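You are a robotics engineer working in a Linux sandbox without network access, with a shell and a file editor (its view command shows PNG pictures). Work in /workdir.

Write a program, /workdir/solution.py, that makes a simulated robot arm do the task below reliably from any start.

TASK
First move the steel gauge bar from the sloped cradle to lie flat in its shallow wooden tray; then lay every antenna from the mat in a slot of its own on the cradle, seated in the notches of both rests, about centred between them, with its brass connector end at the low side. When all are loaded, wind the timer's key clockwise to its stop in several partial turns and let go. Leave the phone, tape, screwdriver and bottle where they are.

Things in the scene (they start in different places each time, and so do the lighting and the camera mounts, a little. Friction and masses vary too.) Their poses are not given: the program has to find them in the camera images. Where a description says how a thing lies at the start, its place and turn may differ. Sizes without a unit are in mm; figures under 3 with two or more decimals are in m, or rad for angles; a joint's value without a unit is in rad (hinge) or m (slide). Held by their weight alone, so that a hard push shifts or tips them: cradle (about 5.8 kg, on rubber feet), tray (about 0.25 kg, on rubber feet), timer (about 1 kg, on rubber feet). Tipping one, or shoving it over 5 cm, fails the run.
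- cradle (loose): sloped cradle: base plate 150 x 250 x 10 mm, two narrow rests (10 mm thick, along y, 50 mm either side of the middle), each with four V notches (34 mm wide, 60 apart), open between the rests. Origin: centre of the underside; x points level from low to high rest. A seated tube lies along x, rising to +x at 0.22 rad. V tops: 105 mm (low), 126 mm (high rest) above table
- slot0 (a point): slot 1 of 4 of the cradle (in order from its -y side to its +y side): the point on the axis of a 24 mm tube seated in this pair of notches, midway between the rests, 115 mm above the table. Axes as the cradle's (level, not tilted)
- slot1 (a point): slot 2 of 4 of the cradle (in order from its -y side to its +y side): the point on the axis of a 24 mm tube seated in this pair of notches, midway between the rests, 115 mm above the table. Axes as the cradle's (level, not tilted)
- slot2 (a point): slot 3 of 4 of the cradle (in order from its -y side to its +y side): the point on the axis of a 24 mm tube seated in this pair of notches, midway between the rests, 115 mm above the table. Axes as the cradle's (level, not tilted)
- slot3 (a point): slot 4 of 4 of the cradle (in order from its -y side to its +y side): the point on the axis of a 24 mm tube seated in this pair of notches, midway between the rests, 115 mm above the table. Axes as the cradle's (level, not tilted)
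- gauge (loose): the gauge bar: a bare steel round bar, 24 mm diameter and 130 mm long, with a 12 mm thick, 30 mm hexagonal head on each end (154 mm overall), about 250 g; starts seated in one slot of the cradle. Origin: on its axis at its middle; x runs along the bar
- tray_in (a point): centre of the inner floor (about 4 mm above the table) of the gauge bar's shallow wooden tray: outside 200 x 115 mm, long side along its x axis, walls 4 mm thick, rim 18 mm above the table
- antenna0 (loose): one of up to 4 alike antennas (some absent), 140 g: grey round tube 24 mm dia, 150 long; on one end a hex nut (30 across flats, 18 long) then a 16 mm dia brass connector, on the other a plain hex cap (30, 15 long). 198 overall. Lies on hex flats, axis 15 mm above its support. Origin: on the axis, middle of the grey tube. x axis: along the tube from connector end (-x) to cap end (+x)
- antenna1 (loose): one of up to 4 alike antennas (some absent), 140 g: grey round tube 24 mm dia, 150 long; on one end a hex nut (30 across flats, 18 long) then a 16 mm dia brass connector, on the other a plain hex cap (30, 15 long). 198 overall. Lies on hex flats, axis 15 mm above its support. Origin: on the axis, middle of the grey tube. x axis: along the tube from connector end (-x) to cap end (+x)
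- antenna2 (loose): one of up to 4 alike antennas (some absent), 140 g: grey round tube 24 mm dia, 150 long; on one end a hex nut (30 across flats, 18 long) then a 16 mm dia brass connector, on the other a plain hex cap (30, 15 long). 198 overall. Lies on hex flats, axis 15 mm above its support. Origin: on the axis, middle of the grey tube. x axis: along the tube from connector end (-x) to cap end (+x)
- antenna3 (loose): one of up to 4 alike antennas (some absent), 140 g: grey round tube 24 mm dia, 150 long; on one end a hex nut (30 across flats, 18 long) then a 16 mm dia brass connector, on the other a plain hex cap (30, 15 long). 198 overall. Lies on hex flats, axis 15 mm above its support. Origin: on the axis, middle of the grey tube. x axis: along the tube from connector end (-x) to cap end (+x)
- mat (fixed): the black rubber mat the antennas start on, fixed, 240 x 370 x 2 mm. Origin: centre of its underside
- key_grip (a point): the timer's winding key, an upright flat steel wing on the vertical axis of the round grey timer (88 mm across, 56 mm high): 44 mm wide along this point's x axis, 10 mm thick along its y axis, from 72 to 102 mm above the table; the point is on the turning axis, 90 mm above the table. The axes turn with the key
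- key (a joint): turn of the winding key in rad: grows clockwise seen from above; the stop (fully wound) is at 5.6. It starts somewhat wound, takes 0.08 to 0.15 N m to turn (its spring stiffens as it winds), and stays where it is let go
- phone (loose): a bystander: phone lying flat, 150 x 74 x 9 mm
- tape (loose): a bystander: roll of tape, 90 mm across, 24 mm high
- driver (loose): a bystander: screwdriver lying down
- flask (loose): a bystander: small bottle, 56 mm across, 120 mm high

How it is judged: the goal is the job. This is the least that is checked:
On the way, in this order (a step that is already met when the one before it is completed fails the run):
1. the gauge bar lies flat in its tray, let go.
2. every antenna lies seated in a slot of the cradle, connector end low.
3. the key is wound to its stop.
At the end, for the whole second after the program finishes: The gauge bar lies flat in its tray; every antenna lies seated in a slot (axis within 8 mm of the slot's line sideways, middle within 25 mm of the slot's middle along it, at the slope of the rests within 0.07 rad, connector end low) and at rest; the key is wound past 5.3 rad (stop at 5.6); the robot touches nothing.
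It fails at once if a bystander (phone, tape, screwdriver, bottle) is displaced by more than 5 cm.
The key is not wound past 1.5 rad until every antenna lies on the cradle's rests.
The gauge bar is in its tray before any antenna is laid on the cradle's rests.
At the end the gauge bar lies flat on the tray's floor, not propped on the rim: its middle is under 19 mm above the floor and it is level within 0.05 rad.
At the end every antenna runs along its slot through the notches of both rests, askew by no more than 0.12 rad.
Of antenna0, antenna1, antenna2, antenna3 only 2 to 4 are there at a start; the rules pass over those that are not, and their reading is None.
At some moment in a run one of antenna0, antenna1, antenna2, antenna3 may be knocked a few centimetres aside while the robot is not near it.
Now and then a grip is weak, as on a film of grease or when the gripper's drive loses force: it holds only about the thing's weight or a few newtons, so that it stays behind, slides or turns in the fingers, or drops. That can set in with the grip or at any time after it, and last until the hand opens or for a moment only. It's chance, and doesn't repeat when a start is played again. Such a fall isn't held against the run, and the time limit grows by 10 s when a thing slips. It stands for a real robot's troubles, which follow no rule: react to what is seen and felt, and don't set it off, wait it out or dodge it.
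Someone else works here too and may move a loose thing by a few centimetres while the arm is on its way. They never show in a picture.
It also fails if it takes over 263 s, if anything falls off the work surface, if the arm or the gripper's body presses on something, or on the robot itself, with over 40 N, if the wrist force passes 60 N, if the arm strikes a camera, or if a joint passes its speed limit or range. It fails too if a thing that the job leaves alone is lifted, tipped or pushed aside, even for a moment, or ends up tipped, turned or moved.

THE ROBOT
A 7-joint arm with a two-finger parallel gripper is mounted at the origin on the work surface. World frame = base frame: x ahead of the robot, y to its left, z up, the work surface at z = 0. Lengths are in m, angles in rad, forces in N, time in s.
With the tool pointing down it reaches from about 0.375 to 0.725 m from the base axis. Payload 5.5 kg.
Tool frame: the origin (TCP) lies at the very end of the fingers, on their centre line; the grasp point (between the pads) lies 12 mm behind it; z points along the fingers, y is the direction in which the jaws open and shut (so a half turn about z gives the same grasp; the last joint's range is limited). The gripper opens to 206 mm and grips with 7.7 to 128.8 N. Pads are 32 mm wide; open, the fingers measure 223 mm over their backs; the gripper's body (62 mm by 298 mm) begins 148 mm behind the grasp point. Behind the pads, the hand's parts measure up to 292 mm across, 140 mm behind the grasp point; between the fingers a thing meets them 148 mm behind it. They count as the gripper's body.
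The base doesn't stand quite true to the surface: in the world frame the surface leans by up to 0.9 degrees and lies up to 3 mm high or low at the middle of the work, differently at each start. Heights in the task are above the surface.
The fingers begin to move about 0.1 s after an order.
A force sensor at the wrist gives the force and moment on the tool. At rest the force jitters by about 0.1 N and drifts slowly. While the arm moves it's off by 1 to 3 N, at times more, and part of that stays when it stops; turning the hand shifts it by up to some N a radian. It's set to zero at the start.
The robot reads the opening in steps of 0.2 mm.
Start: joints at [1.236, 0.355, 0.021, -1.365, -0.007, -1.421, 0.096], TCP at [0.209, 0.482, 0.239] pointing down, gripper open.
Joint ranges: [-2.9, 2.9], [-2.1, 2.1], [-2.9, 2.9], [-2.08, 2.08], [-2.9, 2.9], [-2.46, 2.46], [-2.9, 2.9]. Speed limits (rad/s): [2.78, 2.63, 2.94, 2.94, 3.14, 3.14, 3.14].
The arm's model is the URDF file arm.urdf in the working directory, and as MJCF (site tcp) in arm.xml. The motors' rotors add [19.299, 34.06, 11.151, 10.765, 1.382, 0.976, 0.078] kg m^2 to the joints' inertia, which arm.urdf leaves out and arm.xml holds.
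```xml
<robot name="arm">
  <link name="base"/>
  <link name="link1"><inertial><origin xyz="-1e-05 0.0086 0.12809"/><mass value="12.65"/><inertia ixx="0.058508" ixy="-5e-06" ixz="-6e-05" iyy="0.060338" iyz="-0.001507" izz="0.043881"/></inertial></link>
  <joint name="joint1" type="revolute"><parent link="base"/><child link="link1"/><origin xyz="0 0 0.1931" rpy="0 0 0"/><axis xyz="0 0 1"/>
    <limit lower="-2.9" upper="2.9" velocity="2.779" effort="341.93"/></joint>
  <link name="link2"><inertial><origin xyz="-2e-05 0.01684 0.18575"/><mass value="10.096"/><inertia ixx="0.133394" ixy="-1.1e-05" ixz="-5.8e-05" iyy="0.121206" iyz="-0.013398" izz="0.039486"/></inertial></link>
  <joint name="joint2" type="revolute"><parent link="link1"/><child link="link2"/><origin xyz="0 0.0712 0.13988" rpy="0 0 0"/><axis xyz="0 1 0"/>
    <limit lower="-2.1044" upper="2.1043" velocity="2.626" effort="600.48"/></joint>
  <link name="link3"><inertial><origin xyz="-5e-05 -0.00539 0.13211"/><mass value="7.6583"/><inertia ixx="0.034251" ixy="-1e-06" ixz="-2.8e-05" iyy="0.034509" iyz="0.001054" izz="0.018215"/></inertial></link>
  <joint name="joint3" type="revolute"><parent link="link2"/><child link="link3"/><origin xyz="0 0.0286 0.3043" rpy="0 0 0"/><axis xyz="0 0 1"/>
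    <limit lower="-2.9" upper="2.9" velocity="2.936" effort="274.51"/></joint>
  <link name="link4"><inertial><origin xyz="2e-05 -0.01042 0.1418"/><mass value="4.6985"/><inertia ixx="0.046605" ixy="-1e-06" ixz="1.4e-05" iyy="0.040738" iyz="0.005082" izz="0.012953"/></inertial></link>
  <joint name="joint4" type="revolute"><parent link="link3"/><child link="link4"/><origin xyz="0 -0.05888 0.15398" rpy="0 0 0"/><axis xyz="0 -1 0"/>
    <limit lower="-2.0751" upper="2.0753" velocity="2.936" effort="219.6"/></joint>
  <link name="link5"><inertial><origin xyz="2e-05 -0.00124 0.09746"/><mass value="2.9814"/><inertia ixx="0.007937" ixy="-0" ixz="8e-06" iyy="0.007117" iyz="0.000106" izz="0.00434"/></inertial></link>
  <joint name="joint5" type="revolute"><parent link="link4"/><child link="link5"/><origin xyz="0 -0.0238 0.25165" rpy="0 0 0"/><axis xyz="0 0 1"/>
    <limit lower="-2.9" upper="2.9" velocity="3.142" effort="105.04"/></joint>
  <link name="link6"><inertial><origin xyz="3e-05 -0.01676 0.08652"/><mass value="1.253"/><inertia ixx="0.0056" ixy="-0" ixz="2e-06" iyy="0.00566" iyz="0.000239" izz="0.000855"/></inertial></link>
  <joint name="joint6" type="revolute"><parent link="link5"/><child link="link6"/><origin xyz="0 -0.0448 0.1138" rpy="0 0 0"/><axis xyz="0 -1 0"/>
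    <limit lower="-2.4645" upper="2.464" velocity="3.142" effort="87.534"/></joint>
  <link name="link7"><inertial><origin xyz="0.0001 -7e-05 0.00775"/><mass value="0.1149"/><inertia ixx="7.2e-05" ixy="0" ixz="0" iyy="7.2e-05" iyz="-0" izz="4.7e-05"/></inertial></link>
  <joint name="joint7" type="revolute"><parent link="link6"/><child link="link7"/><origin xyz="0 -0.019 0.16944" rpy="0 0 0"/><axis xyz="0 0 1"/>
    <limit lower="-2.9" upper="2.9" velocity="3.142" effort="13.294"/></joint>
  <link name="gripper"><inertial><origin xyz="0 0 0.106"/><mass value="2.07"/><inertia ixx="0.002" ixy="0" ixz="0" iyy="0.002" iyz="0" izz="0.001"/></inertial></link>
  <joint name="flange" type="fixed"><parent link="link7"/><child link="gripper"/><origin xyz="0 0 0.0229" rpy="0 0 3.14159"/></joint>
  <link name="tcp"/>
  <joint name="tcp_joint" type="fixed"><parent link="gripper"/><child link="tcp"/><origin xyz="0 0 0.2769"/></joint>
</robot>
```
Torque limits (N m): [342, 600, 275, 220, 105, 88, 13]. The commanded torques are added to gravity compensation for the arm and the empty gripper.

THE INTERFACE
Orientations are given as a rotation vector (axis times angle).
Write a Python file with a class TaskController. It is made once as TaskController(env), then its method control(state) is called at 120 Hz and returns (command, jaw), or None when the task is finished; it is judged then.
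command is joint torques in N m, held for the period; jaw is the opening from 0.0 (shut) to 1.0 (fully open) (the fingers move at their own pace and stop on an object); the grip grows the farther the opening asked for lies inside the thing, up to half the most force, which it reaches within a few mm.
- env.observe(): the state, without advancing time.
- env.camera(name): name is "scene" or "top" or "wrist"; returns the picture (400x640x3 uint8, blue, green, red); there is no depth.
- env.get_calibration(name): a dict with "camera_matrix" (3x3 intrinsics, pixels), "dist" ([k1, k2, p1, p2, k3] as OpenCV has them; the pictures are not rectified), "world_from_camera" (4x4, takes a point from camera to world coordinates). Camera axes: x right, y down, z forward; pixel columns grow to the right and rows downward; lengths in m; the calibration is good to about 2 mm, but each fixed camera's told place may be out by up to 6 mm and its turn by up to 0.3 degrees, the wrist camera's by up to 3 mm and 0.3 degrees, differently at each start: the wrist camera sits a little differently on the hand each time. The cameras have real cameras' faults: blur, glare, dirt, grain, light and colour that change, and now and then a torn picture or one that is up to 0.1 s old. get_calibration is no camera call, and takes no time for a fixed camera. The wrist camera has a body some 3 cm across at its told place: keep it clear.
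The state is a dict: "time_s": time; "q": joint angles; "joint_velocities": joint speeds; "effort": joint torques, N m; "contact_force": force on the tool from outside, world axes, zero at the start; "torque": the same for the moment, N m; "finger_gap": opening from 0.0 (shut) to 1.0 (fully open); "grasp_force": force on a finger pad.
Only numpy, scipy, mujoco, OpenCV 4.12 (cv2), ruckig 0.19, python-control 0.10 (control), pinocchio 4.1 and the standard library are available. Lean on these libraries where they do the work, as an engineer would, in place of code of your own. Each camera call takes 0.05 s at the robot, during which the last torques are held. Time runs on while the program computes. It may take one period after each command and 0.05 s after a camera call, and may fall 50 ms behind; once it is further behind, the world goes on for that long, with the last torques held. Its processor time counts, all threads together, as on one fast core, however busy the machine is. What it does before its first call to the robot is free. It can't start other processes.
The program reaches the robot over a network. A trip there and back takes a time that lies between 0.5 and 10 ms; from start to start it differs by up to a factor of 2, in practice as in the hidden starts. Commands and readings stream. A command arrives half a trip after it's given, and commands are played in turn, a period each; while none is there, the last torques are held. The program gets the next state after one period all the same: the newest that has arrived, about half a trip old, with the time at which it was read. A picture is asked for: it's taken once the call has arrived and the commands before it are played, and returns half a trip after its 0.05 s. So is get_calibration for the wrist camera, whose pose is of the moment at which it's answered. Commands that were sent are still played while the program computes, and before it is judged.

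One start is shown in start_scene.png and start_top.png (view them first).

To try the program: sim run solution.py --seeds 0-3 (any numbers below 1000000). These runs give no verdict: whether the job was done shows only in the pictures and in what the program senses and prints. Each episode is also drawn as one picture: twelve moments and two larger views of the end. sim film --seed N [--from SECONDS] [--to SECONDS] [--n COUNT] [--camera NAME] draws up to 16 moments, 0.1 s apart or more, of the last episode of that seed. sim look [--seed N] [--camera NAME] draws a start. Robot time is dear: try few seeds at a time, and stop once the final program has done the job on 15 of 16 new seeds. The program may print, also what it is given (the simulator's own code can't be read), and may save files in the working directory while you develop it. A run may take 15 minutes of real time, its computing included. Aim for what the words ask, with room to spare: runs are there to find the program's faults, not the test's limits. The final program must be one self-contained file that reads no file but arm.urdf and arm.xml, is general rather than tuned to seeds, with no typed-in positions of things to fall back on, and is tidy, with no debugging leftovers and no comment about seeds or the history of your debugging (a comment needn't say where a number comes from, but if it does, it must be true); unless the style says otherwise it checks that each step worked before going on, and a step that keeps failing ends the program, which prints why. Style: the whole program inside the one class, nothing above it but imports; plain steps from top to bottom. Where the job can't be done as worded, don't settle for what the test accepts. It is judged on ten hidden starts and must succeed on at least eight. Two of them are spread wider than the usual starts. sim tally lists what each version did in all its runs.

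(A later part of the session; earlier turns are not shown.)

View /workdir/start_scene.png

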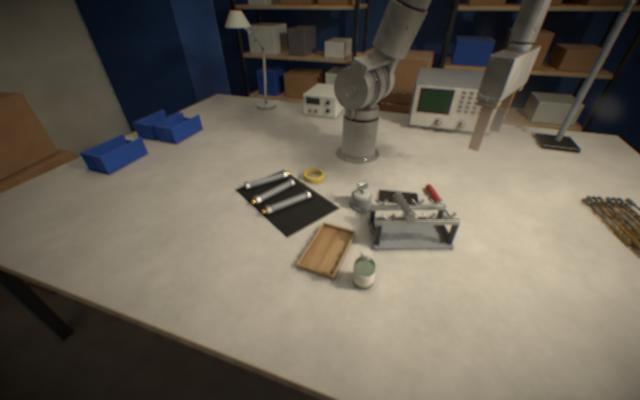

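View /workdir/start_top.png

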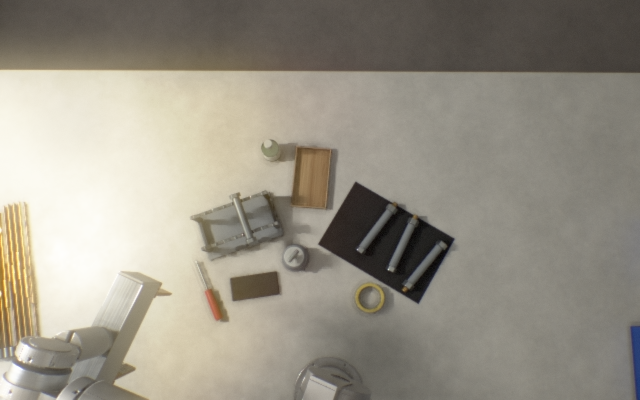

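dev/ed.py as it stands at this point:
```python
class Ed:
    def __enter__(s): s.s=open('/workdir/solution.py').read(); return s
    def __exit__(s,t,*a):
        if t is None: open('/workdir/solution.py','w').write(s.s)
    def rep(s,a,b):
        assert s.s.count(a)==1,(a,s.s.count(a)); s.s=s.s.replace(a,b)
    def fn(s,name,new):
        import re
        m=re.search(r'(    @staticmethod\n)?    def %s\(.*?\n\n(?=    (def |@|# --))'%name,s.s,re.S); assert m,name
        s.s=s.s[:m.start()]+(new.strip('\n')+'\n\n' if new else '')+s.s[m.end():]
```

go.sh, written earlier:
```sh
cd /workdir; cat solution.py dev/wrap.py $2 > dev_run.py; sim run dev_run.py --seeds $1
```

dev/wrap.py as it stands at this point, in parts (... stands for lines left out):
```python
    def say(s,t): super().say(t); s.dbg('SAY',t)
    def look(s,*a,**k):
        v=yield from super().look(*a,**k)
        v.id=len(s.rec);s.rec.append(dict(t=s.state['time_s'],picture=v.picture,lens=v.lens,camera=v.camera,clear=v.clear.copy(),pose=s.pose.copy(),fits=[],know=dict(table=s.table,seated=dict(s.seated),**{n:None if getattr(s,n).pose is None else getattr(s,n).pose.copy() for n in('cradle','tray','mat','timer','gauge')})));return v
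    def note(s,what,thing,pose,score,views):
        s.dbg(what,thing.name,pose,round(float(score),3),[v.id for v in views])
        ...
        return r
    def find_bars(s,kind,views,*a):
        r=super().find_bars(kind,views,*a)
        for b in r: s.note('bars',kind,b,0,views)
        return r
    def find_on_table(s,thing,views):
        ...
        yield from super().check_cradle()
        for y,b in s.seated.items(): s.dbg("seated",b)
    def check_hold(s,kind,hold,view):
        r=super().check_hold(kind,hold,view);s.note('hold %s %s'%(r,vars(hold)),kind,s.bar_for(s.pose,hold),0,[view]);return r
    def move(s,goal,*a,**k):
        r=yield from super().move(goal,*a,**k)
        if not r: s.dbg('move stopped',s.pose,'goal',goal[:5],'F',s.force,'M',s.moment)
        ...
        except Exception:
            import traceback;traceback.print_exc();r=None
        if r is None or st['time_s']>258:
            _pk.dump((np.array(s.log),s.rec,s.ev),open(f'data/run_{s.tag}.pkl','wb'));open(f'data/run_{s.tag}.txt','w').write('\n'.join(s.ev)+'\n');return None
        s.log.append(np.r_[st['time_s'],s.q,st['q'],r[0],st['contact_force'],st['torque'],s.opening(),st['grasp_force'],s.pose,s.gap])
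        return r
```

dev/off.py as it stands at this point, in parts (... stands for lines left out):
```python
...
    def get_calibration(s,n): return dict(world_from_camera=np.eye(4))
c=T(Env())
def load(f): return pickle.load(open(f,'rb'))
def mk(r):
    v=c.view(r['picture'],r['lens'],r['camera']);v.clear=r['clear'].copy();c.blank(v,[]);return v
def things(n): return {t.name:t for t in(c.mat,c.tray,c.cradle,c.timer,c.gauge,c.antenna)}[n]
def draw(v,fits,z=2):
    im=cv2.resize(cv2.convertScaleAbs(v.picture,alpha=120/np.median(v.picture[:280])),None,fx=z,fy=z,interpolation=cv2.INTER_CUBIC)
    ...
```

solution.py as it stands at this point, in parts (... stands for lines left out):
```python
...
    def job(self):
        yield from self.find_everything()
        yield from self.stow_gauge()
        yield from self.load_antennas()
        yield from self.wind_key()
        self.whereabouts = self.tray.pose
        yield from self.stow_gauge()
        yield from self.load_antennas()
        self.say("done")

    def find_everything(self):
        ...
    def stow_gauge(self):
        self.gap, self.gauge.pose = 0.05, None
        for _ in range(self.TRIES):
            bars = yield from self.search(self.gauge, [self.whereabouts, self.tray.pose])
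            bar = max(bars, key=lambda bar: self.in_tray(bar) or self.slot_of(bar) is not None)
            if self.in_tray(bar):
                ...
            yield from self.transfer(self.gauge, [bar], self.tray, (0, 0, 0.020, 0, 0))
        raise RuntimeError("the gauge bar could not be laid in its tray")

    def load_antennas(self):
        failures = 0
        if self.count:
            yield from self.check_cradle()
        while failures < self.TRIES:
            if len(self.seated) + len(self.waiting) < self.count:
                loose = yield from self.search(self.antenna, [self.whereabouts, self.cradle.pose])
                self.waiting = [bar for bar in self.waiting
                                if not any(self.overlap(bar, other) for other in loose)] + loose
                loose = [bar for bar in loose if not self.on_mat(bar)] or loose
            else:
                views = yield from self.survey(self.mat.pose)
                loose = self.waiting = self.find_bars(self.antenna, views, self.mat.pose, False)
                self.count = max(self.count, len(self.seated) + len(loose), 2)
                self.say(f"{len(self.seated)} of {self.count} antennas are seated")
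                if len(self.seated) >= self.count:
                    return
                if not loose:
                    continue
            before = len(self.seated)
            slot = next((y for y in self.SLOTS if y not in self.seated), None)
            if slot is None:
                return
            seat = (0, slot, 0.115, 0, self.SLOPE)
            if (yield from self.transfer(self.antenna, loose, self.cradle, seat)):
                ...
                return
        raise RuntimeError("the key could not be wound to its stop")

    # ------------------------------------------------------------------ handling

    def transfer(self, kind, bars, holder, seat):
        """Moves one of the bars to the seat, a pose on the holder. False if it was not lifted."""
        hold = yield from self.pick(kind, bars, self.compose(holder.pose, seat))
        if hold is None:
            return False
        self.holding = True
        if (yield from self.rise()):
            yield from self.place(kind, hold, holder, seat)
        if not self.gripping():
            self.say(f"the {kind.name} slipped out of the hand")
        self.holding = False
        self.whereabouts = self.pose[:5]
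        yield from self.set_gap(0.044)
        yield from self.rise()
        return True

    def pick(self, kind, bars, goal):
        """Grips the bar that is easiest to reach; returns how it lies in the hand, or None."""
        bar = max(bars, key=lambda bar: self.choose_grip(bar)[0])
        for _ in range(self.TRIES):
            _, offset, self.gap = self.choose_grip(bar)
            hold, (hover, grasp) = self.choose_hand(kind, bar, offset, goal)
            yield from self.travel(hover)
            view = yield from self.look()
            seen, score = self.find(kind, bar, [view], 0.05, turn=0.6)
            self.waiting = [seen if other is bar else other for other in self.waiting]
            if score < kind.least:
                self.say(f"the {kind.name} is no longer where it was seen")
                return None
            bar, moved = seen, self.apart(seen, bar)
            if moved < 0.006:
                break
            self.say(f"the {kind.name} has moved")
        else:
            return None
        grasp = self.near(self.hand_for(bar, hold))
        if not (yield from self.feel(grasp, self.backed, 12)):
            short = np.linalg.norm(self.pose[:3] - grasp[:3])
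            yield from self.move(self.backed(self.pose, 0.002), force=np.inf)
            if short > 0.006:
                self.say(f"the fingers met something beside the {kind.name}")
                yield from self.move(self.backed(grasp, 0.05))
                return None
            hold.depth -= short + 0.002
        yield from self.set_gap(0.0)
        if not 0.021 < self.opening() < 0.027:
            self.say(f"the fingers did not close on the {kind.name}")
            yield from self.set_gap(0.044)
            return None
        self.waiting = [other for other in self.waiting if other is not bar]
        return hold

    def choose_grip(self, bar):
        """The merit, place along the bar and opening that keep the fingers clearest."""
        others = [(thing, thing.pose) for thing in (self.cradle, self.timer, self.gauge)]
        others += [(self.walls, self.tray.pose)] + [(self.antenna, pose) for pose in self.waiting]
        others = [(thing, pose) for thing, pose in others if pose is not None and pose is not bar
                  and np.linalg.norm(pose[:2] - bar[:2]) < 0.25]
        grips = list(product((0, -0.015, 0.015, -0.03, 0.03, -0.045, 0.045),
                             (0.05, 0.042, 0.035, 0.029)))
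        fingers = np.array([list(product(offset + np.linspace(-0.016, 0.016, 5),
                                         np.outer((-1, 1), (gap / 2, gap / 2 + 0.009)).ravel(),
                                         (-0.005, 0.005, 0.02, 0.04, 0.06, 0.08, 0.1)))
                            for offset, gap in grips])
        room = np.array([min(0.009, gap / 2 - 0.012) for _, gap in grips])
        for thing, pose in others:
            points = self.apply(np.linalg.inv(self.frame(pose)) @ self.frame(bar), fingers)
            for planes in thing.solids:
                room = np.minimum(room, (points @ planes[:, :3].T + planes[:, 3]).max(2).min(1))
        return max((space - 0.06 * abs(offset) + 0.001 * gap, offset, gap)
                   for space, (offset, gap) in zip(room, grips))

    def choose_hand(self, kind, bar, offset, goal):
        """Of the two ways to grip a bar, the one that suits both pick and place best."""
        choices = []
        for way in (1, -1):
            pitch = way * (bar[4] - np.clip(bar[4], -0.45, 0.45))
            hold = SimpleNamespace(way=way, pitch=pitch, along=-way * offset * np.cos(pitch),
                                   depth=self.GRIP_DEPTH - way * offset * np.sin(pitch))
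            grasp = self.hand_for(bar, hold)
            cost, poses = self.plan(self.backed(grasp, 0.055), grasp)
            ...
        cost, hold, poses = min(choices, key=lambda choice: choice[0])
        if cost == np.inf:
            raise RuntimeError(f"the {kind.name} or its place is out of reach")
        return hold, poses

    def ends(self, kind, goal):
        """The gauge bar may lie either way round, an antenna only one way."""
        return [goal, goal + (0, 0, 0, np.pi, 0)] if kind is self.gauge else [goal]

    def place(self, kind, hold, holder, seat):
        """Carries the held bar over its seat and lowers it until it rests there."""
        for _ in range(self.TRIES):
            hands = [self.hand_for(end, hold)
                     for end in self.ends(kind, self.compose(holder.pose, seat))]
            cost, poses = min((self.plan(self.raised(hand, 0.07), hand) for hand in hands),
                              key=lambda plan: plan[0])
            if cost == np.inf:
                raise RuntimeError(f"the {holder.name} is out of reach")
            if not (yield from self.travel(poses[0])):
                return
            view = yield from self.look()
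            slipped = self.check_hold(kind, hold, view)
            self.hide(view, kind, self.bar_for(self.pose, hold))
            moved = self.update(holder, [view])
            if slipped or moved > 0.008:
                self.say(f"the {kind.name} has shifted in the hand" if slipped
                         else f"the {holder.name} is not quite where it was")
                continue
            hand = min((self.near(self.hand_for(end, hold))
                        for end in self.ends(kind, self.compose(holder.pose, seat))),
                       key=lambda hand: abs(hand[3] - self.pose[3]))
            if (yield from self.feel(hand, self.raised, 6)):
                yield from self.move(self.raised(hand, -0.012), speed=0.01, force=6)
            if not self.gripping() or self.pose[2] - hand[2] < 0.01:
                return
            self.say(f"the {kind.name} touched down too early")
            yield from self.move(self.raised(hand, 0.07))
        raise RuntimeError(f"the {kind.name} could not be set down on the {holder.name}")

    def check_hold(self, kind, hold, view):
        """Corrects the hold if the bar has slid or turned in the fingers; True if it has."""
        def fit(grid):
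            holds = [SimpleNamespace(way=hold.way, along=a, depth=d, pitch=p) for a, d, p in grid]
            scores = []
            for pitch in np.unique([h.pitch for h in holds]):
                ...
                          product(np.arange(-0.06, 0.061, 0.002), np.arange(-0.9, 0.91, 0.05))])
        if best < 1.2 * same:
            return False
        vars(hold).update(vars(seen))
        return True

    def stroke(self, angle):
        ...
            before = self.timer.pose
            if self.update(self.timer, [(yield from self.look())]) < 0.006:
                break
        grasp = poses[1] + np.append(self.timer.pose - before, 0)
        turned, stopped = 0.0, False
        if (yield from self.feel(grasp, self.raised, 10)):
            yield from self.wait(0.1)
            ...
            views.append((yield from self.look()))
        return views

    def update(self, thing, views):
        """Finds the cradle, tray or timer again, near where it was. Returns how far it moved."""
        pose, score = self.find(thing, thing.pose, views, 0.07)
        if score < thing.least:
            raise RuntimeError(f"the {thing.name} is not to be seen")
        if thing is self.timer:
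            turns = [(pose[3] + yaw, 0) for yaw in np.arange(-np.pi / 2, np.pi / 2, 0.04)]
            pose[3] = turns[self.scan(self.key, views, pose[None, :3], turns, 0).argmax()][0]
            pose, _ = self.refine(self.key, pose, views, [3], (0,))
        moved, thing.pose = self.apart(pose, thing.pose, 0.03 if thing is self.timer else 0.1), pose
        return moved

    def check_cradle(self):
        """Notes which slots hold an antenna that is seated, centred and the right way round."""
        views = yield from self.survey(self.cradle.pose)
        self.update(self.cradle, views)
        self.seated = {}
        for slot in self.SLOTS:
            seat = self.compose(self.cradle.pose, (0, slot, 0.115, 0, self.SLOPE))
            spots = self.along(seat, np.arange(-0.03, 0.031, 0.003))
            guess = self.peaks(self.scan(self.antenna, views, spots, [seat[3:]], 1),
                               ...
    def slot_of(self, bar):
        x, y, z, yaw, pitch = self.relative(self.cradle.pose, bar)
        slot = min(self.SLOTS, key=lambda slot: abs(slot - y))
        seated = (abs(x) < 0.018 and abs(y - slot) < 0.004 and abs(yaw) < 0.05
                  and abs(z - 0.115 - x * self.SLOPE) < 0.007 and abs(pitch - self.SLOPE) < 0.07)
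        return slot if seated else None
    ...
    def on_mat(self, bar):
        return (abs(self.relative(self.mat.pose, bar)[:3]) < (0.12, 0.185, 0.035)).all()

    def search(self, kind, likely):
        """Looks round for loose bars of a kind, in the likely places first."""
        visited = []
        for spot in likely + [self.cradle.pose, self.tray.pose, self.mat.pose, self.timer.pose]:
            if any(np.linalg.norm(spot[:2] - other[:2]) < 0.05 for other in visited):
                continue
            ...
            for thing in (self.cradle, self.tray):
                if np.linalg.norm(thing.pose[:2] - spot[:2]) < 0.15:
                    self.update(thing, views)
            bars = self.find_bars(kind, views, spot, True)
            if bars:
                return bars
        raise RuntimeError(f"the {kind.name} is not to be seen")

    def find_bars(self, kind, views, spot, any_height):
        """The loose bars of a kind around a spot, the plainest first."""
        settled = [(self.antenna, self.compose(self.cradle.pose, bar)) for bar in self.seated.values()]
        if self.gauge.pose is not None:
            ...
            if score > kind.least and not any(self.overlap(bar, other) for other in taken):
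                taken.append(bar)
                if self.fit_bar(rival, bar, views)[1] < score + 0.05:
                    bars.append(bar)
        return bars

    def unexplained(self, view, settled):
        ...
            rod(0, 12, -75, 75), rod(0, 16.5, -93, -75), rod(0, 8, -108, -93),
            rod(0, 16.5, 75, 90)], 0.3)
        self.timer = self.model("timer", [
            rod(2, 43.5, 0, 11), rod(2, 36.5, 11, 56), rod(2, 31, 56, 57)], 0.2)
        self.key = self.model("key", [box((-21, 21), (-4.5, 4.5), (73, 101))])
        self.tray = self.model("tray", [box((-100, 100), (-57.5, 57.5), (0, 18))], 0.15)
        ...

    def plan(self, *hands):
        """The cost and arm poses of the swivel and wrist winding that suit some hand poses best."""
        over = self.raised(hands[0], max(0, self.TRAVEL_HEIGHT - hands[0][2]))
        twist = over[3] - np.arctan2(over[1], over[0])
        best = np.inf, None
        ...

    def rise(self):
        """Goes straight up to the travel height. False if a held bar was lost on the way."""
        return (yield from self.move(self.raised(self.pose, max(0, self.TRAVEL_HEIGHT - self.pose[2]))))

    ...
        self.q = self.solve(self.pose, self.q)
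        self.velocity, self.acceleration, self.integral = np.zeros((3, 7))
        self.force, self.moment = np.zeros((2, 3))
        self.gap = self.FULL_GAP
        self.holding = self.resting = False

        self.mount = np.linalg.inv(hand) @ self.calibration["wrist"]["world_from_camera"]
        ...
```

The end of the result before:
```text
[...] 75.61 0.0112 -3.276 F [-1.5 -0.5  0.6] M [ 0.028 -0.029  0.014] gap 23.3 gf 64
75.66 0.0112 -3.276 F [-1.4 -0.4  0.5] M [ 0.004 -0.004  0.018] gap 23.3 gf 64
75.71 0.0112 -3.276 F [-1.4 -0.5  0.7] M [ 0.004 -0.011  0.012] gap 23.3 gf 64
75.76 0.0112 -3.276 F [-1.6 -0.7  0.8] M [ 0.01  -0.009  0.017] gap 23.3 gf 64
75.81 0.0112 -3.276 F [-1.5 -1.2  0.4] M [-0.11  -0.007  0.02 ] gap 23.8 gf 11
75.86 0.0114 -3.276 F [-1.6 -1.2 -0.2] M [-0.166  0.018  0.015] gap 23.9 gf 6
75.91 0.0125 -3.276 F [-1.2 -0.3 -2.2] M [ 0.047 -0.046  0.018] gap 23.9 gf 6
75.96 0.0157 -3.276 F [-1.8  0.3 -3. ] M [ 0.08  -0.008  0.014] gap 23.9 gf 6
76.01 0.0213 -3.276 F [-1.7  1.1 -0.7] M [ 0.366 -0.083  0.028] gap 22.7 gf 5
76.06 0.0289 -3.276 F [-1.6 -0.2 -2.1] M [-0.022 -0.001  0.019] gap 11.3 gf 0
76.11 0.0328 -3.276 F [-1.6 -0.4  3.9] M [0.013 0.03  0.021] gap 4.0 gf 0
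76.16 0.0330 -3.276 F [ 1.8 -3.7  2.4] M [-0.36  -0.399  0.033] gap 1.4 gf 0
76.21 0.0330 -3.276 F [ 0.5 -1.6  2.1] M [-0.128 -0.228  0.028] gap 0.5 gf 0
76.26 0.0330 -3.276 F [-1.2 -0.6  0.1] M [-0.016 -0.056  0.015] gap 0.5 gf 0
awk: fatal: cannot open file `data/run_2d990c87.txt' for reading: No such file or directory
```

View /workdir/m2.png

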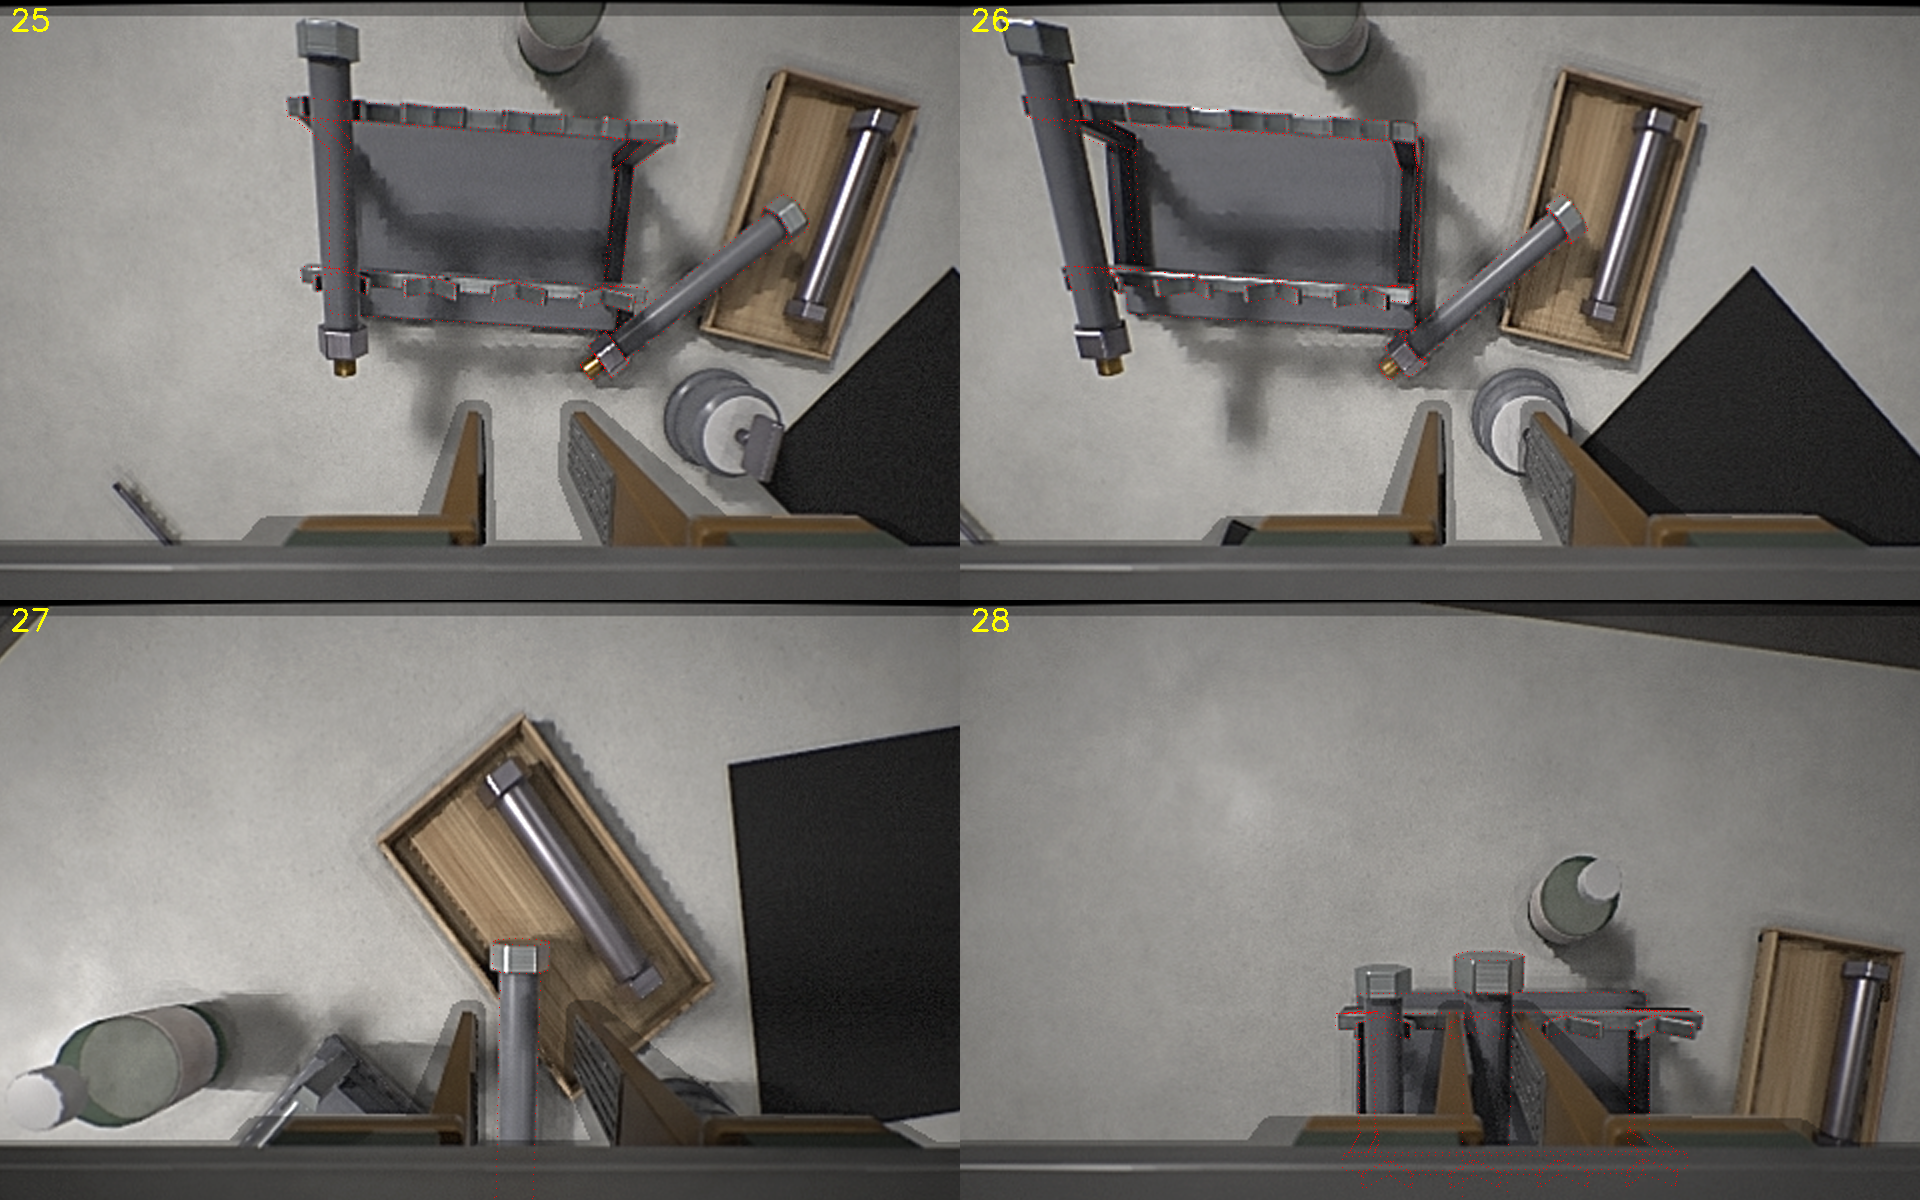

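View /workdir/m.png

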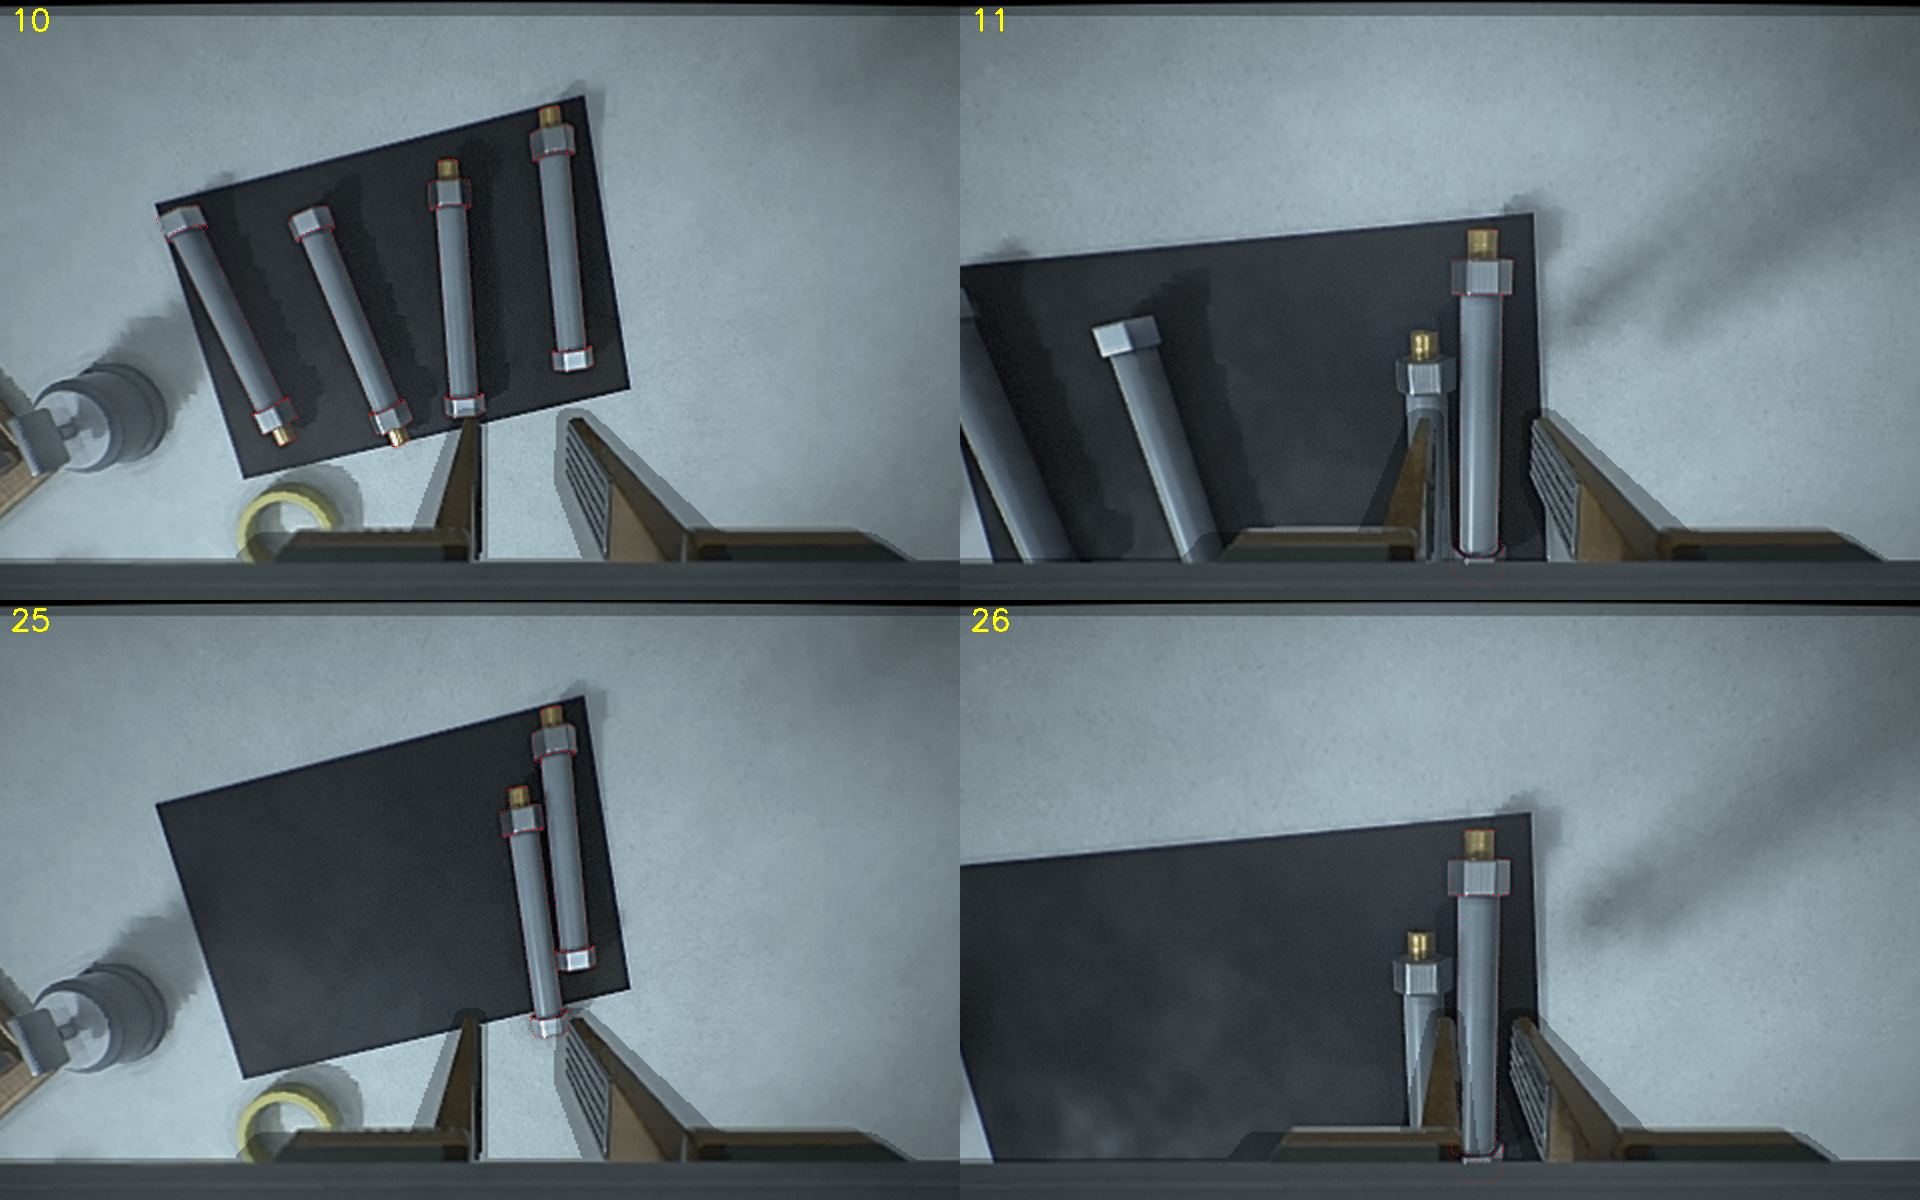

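```bash
cd /workdir/dev; python - <<'E'
from ed import Ed
with Ed() as e:
    e.fn('load_antennas','''
    def load_antennas(self):
        failures = 0
        while failures < self.TRIES:
            if len(self.seated) + len(self.waiting) < self.count:
                found = yield from self.search(self.antenna, self.whereabouts)
                self.waiting = found + [bar for bar in self.waiting
                                        if not any(self.overlap(bar, other) for other in found)]
                bars = [bar for bar in found if not self.on_mat(bar)][:1] or found
            else:
                bars = yield from self.count_antennas()
            self.say(f"{len(self.seated)} of {self.count} antennas are seated")
            if len(self.seated) >= self.count:
                return
            before = len(self.seated)
            slot = next(slot for slot in self.SLOTS if slot not in self.seated)
            if bars:
                yield from self.transfer(self.antenna, bars, self.cradle, self.seat(slot))
                if np.linalg.norm(self.pose[:2] - self.cradle.pose[:2]) < 0.25:
                    yield from self.check_cradle()
            failures = 0 if len(self.seated) > before else failures + 1
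        raise RuntimeError("an antenna could not be seated on the cradle")
''')
    e.rep('''        self.whereabouts = self.tray.pose
        yield from self.stow_gauge()
        yield from self.load_antennas()
        self.say("done")''','''        yield from self.check_result()
        self.say("done")''')
    e.rep('''    # ------------------------------------------------------------------ handling
''','''    def check_result(self):
        """Looks the tray and cradle over once more and puts right what was disturbed meanwhile."""
        self.whereabouts = self.tray.pose
        yield from self.stow_gauge()
        yield from self.check_cradle()
        if len(self.seated) < self.count:
            self.whereabouts = self.cradle.pose
            yield from self.load_antennas()

    # ------------------------------------------------------------------ handling
''')
    e.rep("self.search(self.gauge, [self.whereabouts, self.tray.pose])","self.search(self.gauge, self.whereabouts)")
    e.rep('''    def search(self, kind, likely):
        """Looks round for loose bars of a kind, in the likely places first."""''','''    def search(self, kind, likely):
        """Looks round for loose bars of a kind, in the likely place first."""''')
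    e.rep("likely + [self.cradle.pose, self.tray.pose, self.mat.pose, self.timer.pose]","(likely, self.cradle.pose, self.tray.pose, self.mat.pose, self.timer.pose)")
    e.rep("bars = self.find_bars(kind, views, spot, True)","bars = [bar for bar, _ in self.find_bars(kind, views, spot, True)]")
    e.rep("                    bars.append(bar)\n","                    bars.append((bar, score))\n")
    e.rep("The loose bars of a kind around a spot, the plainest first.","The poses and scores of the loose bars of a kind around a spot, the plainest first.")
    e.rep('''    def check_cradle(self):''','''    def count_antennas(self):
        """Looks the mat over. Only a plainly seen antenna raises the count."""
        views = yield from self.survey(self.mat.pose)
        found = self.find_bars(self.antenna, views, self.mat.pose, False)
        plain = sum(score > 0.42 for _, score in found)
        self.count = min(4, max(2, self.count, len(self.seated) + plain))
        self.waiting = [bar for bar, _ in found[:self.count - len(self.seated)]]
        return self.waiting

    def seat(self, slot):
        return 0, slot, 0.115, 0, self.SLOPE

    def check_cradle(self):''')
    e.rep("self.compose(self.cradle.pose, (0, slot, 0.115, 0, self.SLOPE))","self.compose(self.cradle.pose, self.seat(slot))")
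    e.rep("abs(x) < 0.018","abs(x) < 0.013")
    e.fn('transfer','''
    def transfer(self, kind, bars, holder, seat):
        """Tries to move one of the bars to the seat, a pose on the holder."""
        hold = yield from self.pick(kind, bars, self.compose(holder.pose, seat))
        self.holding = hold is not None
        if self.holding:
            if (yield from self.rise()):
                self.check_hold(kind, hold, (yield from self.look()))
                droop = 0.11 * abs(np.sin(self.bar_for(self.pose, hold)[4])) - 0.025
                self.height = self.TRAVEL_HEIGHT + np.clip(droop, 0, 0.06)
                yield from self.place(kind, hold, holder, seat)
            if not self.gripping():
                self.say(f"the {kind.name} slipped out of the hand")
            self.holding, self.height = False, self.TRAVEL_HEIGHT
            yield from self.set_gap(0.044)
        self.whereabouts = self.pose[:5]
        yield from self.rise()
''')
    e.fn('pick','''
    def pick(self, kind, bars, goal):
        """Grips the bar that is easiest to reach; returns how it lies in the hand, or None."""
        bar = max(bars, key=lambda bar: self.choose_grip(bar).merit)
        for _ in range(self.TRIES):
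            grip = self.choose_grip(bar)
            self.gap = grip.gap
            hold, hover = self.choose_hand(kind, bar, grip.offset, goal)
            yield from self.travel(hover)
            seen, score = self.find(kind, bar, [(yield from self.look())], 0.05, turn=0.6)
            if score < 0.8 * kind.least:
                self.say(f"the {kind.name} is no longer where it was seen")
                return None
            self.waiting = [seen if other is bar else other for other in self.waiting]
            bar, moved = seen, self.apart(seen, bar)
            if moved < 0.006:
                break
            self.say(f"the {kind.name} has moved")
        else:
            return None
        grasp = self.near(self.hand_for(bar, hold))
        if grip.cramped:
            self.say(f"there is no room for a finger beside the {kind.name}")
            yield from self.nudge(grasp, grip.free_side * hold.way)
            return None
        if not (yield from self.feel(grasp, self.backed, 10)):
            short = np.linalg.norm(self.pose[:3] - grasp[:3])
            yield from self.move(self.backed(self.pose, 0.0015), force=np.inf)
            if short > 0.006:
                self.say(f"the fingers met something beside the {kind.name}")
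                yield from self.move(self.backed(grasp, 0.05))
                return None
        yield from self.set_gap(0.0)
        if not 0.021 < self.opening() < 0.027:
            self.say(f"the fingers did not close on the {kind.name}")
            yield from self.set_gap(grip.gap)
            return None
        self.waiting = [other for other in self.waiting if other is not bar]
        return hold

    def nudge(self, grasp, side):
        """Sets one fingertip on a bar's shoulder and pushes the bar away from its neighbour."""
        def beside(pose, distance):
            return np.array([*self.apply(self.frame(pose), (0, side * distance, 0)), *pose[3:]])

        yield from self.set_gap(0.05)
        yield from self.feel(beside(self.backed(grasp, 0.008), 0.0145), self.backed, 5)
        yield from self.move(self.backed(self.pose, 0.0008), force=np.inf)
        yield from self.move(beside(self.pose, 0.02), speed=0.025, force=15)
        yield from self.move(beside(self.pose, -0.003), force=np.inf)
''')
    e.fn('choose_grip','''
    def choose_grip(self, bar):
        """The place along a bar and the opening that keep the fingers clearest of other things."""
        others = [(thing, thing.pose) for thing in (self.cradle, self.timer, self.gauge)]
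        others += [(self.walls, self.tray.pose)] + [(self.antenna, pose) for pose in self.waiting]
        offsets = np.array((0, -0.012, 0.012, -0.022, 0.022, -0.044, 0.044))
        gaps = np.array((0.05, 0.042, 0.035, 0.029))
        fingers = np.array([list(product(offset + np.linspace(-0.016, 0.016, 5),
                                         side * (gap / 2 + np.array((0, 0.0045, 0.009))),
                                         (-0.008, -0.003, 0.002, 0.01, *np.arange(0.02, 0.13, 0.01))))
                            for offset, gap, side in product(offsets, gaps, (-1, 1))])
        room = np.full(len(fingers), 0.03)
        for thing, pose in others:
            if pose is not None and pose is not bar and np.linalg.norm(pose[:2] - bar[:2]) < 0.25:
                points = self.apply(np.linalg.inv(self.frame(pose)) @ self.frame(bar), fingers)
                for planes in thing.solids:
                    room = np.minimum(room, (points @ planes[:, :3].T + planes[:, 3]).max(2).min(1))
        room = room.reshape(len(offsets), len(gaps), 2)
        space = np.minimum(room.min(2), np.minimum(gaps / 2 - 0.012, 0.009))
        merit = space - 0.1 * abs(offsets)[:, None] + 0.001 * gaps - 0.01 * (space < 0.0005)
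        i, j = np.unravel_index(merit.argmax(), merit.shape)
        if space[i, j] < 0.0005:
            i = 0
        return SimpleNamespace(merit=merit[i, j], offset=offsets[i], gap=gaps[j],
                               cramped=space[i, j] < 0.0005,
                               free_side=2 * room[i].sum(0).argmax() - 1)
''')
    e.rep("        return hold, poses\n","        return hold, poses[0]\n")
    e.fn('place','''
    def place(self, kind, hold, holder, seat):
        """Carries the held bar over its seat and lowers it until it rests there."""
        allowed = 0.007
        for _ in range(2 * self.TRIES):
            hands = [self.hand_for(end, hold)
                     for end in self.ends(kind, self.compose(holder.pose, seat))]
            cost, poses = min((self.plan(self.raised(hand, 0.07), hand) for hand in hands),
                              key=lambda plan: plan[0])
            if cost == np.inf:
                raise RuntimeError(f"the {holder.name} is out of reach")
            if not (yield from self.travel(poses[0])):
                return
            view = yield from self.look()
            shifted = self.check_hold(kind, hold, view)
            self.hide(view, kind, self.bar_for(self.pose, hold))
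            if self.update(holder, [view]) > 0.008 or shifted:
                continue
            hand = min((self.near(self.hand_for(end, hold))
                        for end in self.ends(kind, self.compose(holder.pose, seat))),
                       key=lambda hand: abs(hand[3] - self.pose[3]))
            if holder is self.cradle and abs(hold.along) > 0.025:
                # The fingers are over a rest, so the bar is let go just above its notches.
                hand = self.raised(hand, 0.017)
                yield from self.feel(hand, self.raised, 6)
            elif (yield from self.feel(hand, self.raised, 6)):
                yield from self.move(self.raised(hand, -0.012), speed=0.01, force=6)
            if not self.gripping() or self.pose[2] - hand[2] < allowed:
                return
            self.say(f"the {kind.name} touched down too early")
            allowed += 0.009    # if the holder proves not to have moved, the bar hangs lower
            yield from self.move(self.raised(hand, 0.07), force=np.inf)
        raise RuntimeError(f"the {kind.name} could not be set down on the {holder.name}")
''')
    e.rep('''        vars(hold).update(vars(seen))
''','''        self.say(f"the {kind.name} has shifted in the hand")
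        vars(hold).update(vars(seen))
''')
    e.fn('update','''
    def update(self, thing, views):
        """Finds the cradle, tray or timer again, near where it was. Returns how far it has moved,
        or infinity if it is not to be seen."""
        pose, score = self.find(thing, thing.pose, views, 0.07)
        if score < thing.least:
            return np.inf
        pose[2] = np.clip(pose[2], self.table - 0.007, self.table + 0.007)
        if thing is self.timer:
            turns = [(pose[3] + yaw, 0) for yaw in np.arange(-np.pi / 2, np.pi / 2, 0.04)]
            pose[3] = turns[self.scan(self.key, views, pose[None, :3], turns, 0).argmax()][0]
            pose, _ = self.refine(self.key, pose, views, [3], (0,))
        moved, thing.pose = self.apart(pose, thing.pose, 0.03 if thing is self.timer else 0.1), pose
        return moved
''')
    e.rep("rod(2, 31, 56, 57)], 0.2)","rod(2, 31, 56, 57)], 0.15)")
    e.rep('''                break
        grasp = poses[1]''','''                break
        else:
            raise RuntimeError("the timer's key is not to be seen clearly")
        grasp = poses[1]''')
    e.s=e.s.replace("self.TRAVEL_HEIGHT - ","self.height - ")
    e.rep("        self.gap = self.FULL_GAP\n","        self.gap, self.height = self.FULL_GAP, self.TRAVEL_HEIGHT\n")
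E
cd ..; python - <<'E'
s=open('dev/wrap.py').read()
s=s.replace("picture=v.picture,lens","picture=cv2.imencode('.jpg',v.picture,[1,97,cv2.IMWRITE_JPEG_SAMPLING_FACTOR,cv2.IMWRITE_JPEG_SAMPLING_FACTOR_444])[1],lens").replace("clear=v.clear.copy()","clear=cv2.imencode('.png',v.clear)[1]")
s=s.replace("for b in r: s.note('bars',kind,b,0,views)","for b,x in r: s.note('bars',kind,b,x,views)").replace("np.array(s.log)","np.array(s.log,'f4')").replace("'hold %s %s'%(r,vars(hold))","'hold %s %d %.3f %.3f %.2f'%(r,hold.way,hold.along,hold.depth,hold.pitch)")
s=s.replace("    def move(s,goal","""    def choose_hand(s,kind,bar,*a):
        s.dbg('grip',vars(s.choose_grip(bar)));return super().choose_hand(kind,bar,*a)
    def move(s,goal""")
open('dev/wrap.py','w').write(s)
s=open('dev/off.py').read()
s=s.replace("def mk(r):\n","def mk(r):\n    if r['picture'].ndim<3: r['picture']=cv2.imdecode(r['picture'],1);r['clear']=cv2.imdecode(r['clear'],0)\n")
open('dev/off.py','w').write(s)
E
rm data/run_* data/old/run_2d990c87.pkl; (echo "SALT=1;WHEN=(2.5,5.0);WHICH=(1,3)"; cat dev/drop.py) > dev/d1.py; sh dev/go.sh 7;  sh dev/go.sh 4-5 dev/d1.py
```

```text
seed 7: ran (120.85 s, 9.77 s of it while the program computed)
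  peaks (forces smoothed over 0.04 s; joint_speed as a share of its limit): {'wrist_N': 20.4, 'joint_speed': 0.64}; upsets: ['antenna1 knocked at 29.2 s']
  printed:
    tag 44094f07
      28.4 s  the gauge bar lies in its tray
      32.6 s  0 of 4 antennas are seated
      52.7 s  1 of 4 antennas are seated
      72.6 s  2 of 4 antennas are seated
      75.5 s  there is no room for a finger beside the antenna
      82.5 s  2 of 4 antennas are seated
      85.5 s  there is no room for a finger beside the antenna
      92.5 s  2 of 4 antennas are seated
      95.5 s  there is no room for a finger beside the antenna
     102.3 s  2 of 4 antennas are seated
     105.4 s  there is no room for a finger beside the antenna
     112.2 s  2 of 4 antennas are seated
     115.2 s  there is no room for a finger beside the antenna
     119.5 s  stopped: an antenna could not be seated on the cradle
seed 7 drawn, picture: /workdir/pics/film_49_7.png
1 run
seed 4: ran (204.47 s, 15.65 s of it while the program computed)
  peaks (forces smoothed over 0.04 s; joint_speed as a share of its limit): {'wrist_N': 31.33, 'joint_speed': 0.64}
  printed:
    tag 2d990c87
      19.9 INJECT [0.6645 0.0214 0.19   0.0089 0.0101 0.    ]
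      20.6 s  the gauge bar slipped out of the hand
      41.4 s  the gauge bar lies in its tray
      45.4 s  0 of 4 antennas are seated
      54.9 INJECT [ 0.528   0.2692  0.19   -0.0029  0.1946  0.    ]
      55.5 s  the antenna slipped out of the hand
      61.5 s  0 of 4 antennas are seated
      80.7 s  1 of 4 antennas are seated
     102.1 s  2 of 4 antennas are seated
     108.4 s  the antenna slipped out of the hand
     112.6 s  2 of 4 antennas are seated
     133.7 s  3 of 4 antennas are seated
     155.6 s  4 of 4 antennas are seated
     169.1 s  the key has turned 1.90 rad
     179.7 s  the key has turned 3.80 rad
     189.5 s  the key has turned 5.18 rad, to its stop
     194.9 s  the key has turned 5.19 rad, to its stop
     198.4 s  the gauge bar lies in its tray
     202.5 s  done
seed 5: ran (118.24 s, 16.88 s of it while the program computed)
  peaks (forces smoothed over 0.04 s; joint_speed as a share of its limit): {'wrist_N': 12.42, 'joint_speed': 0.64}; upsets: ['antenna3 knocked at 69.7 s']
  printed:
    tag 4d77c161
      20.8 INJECT [ 0.708  -0.078   0.1898 -0.0421 -0.      0.    ]
      21.4 s  the gauge bar slipped out of the hand
      25.6 s  the gauge bar lies in its tray
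      29.7 s  0 of 3 antennas are seated
      49.5 s  1 of 3 antennas are seated
      60.1 INJECT [0.6581 0.2221 0.19   0.1118 0.22   0.    ]
      60.8 s  the antenna has shifted in the hand
      61.2 s  the antenna slipped out of the hand
      75.9 s  1 of 3 antennas are seated
      88.5 s  the antenna touched down too early
      90.7 s  the antenna touched down too early
      92.9 s  the antenna touched down too early
     115.6 s  stopped: the antenna is not to be seen
seed 4 drawn, picture: /workdir/pics/film_51_4.png
seed 5 drawn, picture: /workdir/pics/film_51_5.png
2 run
```

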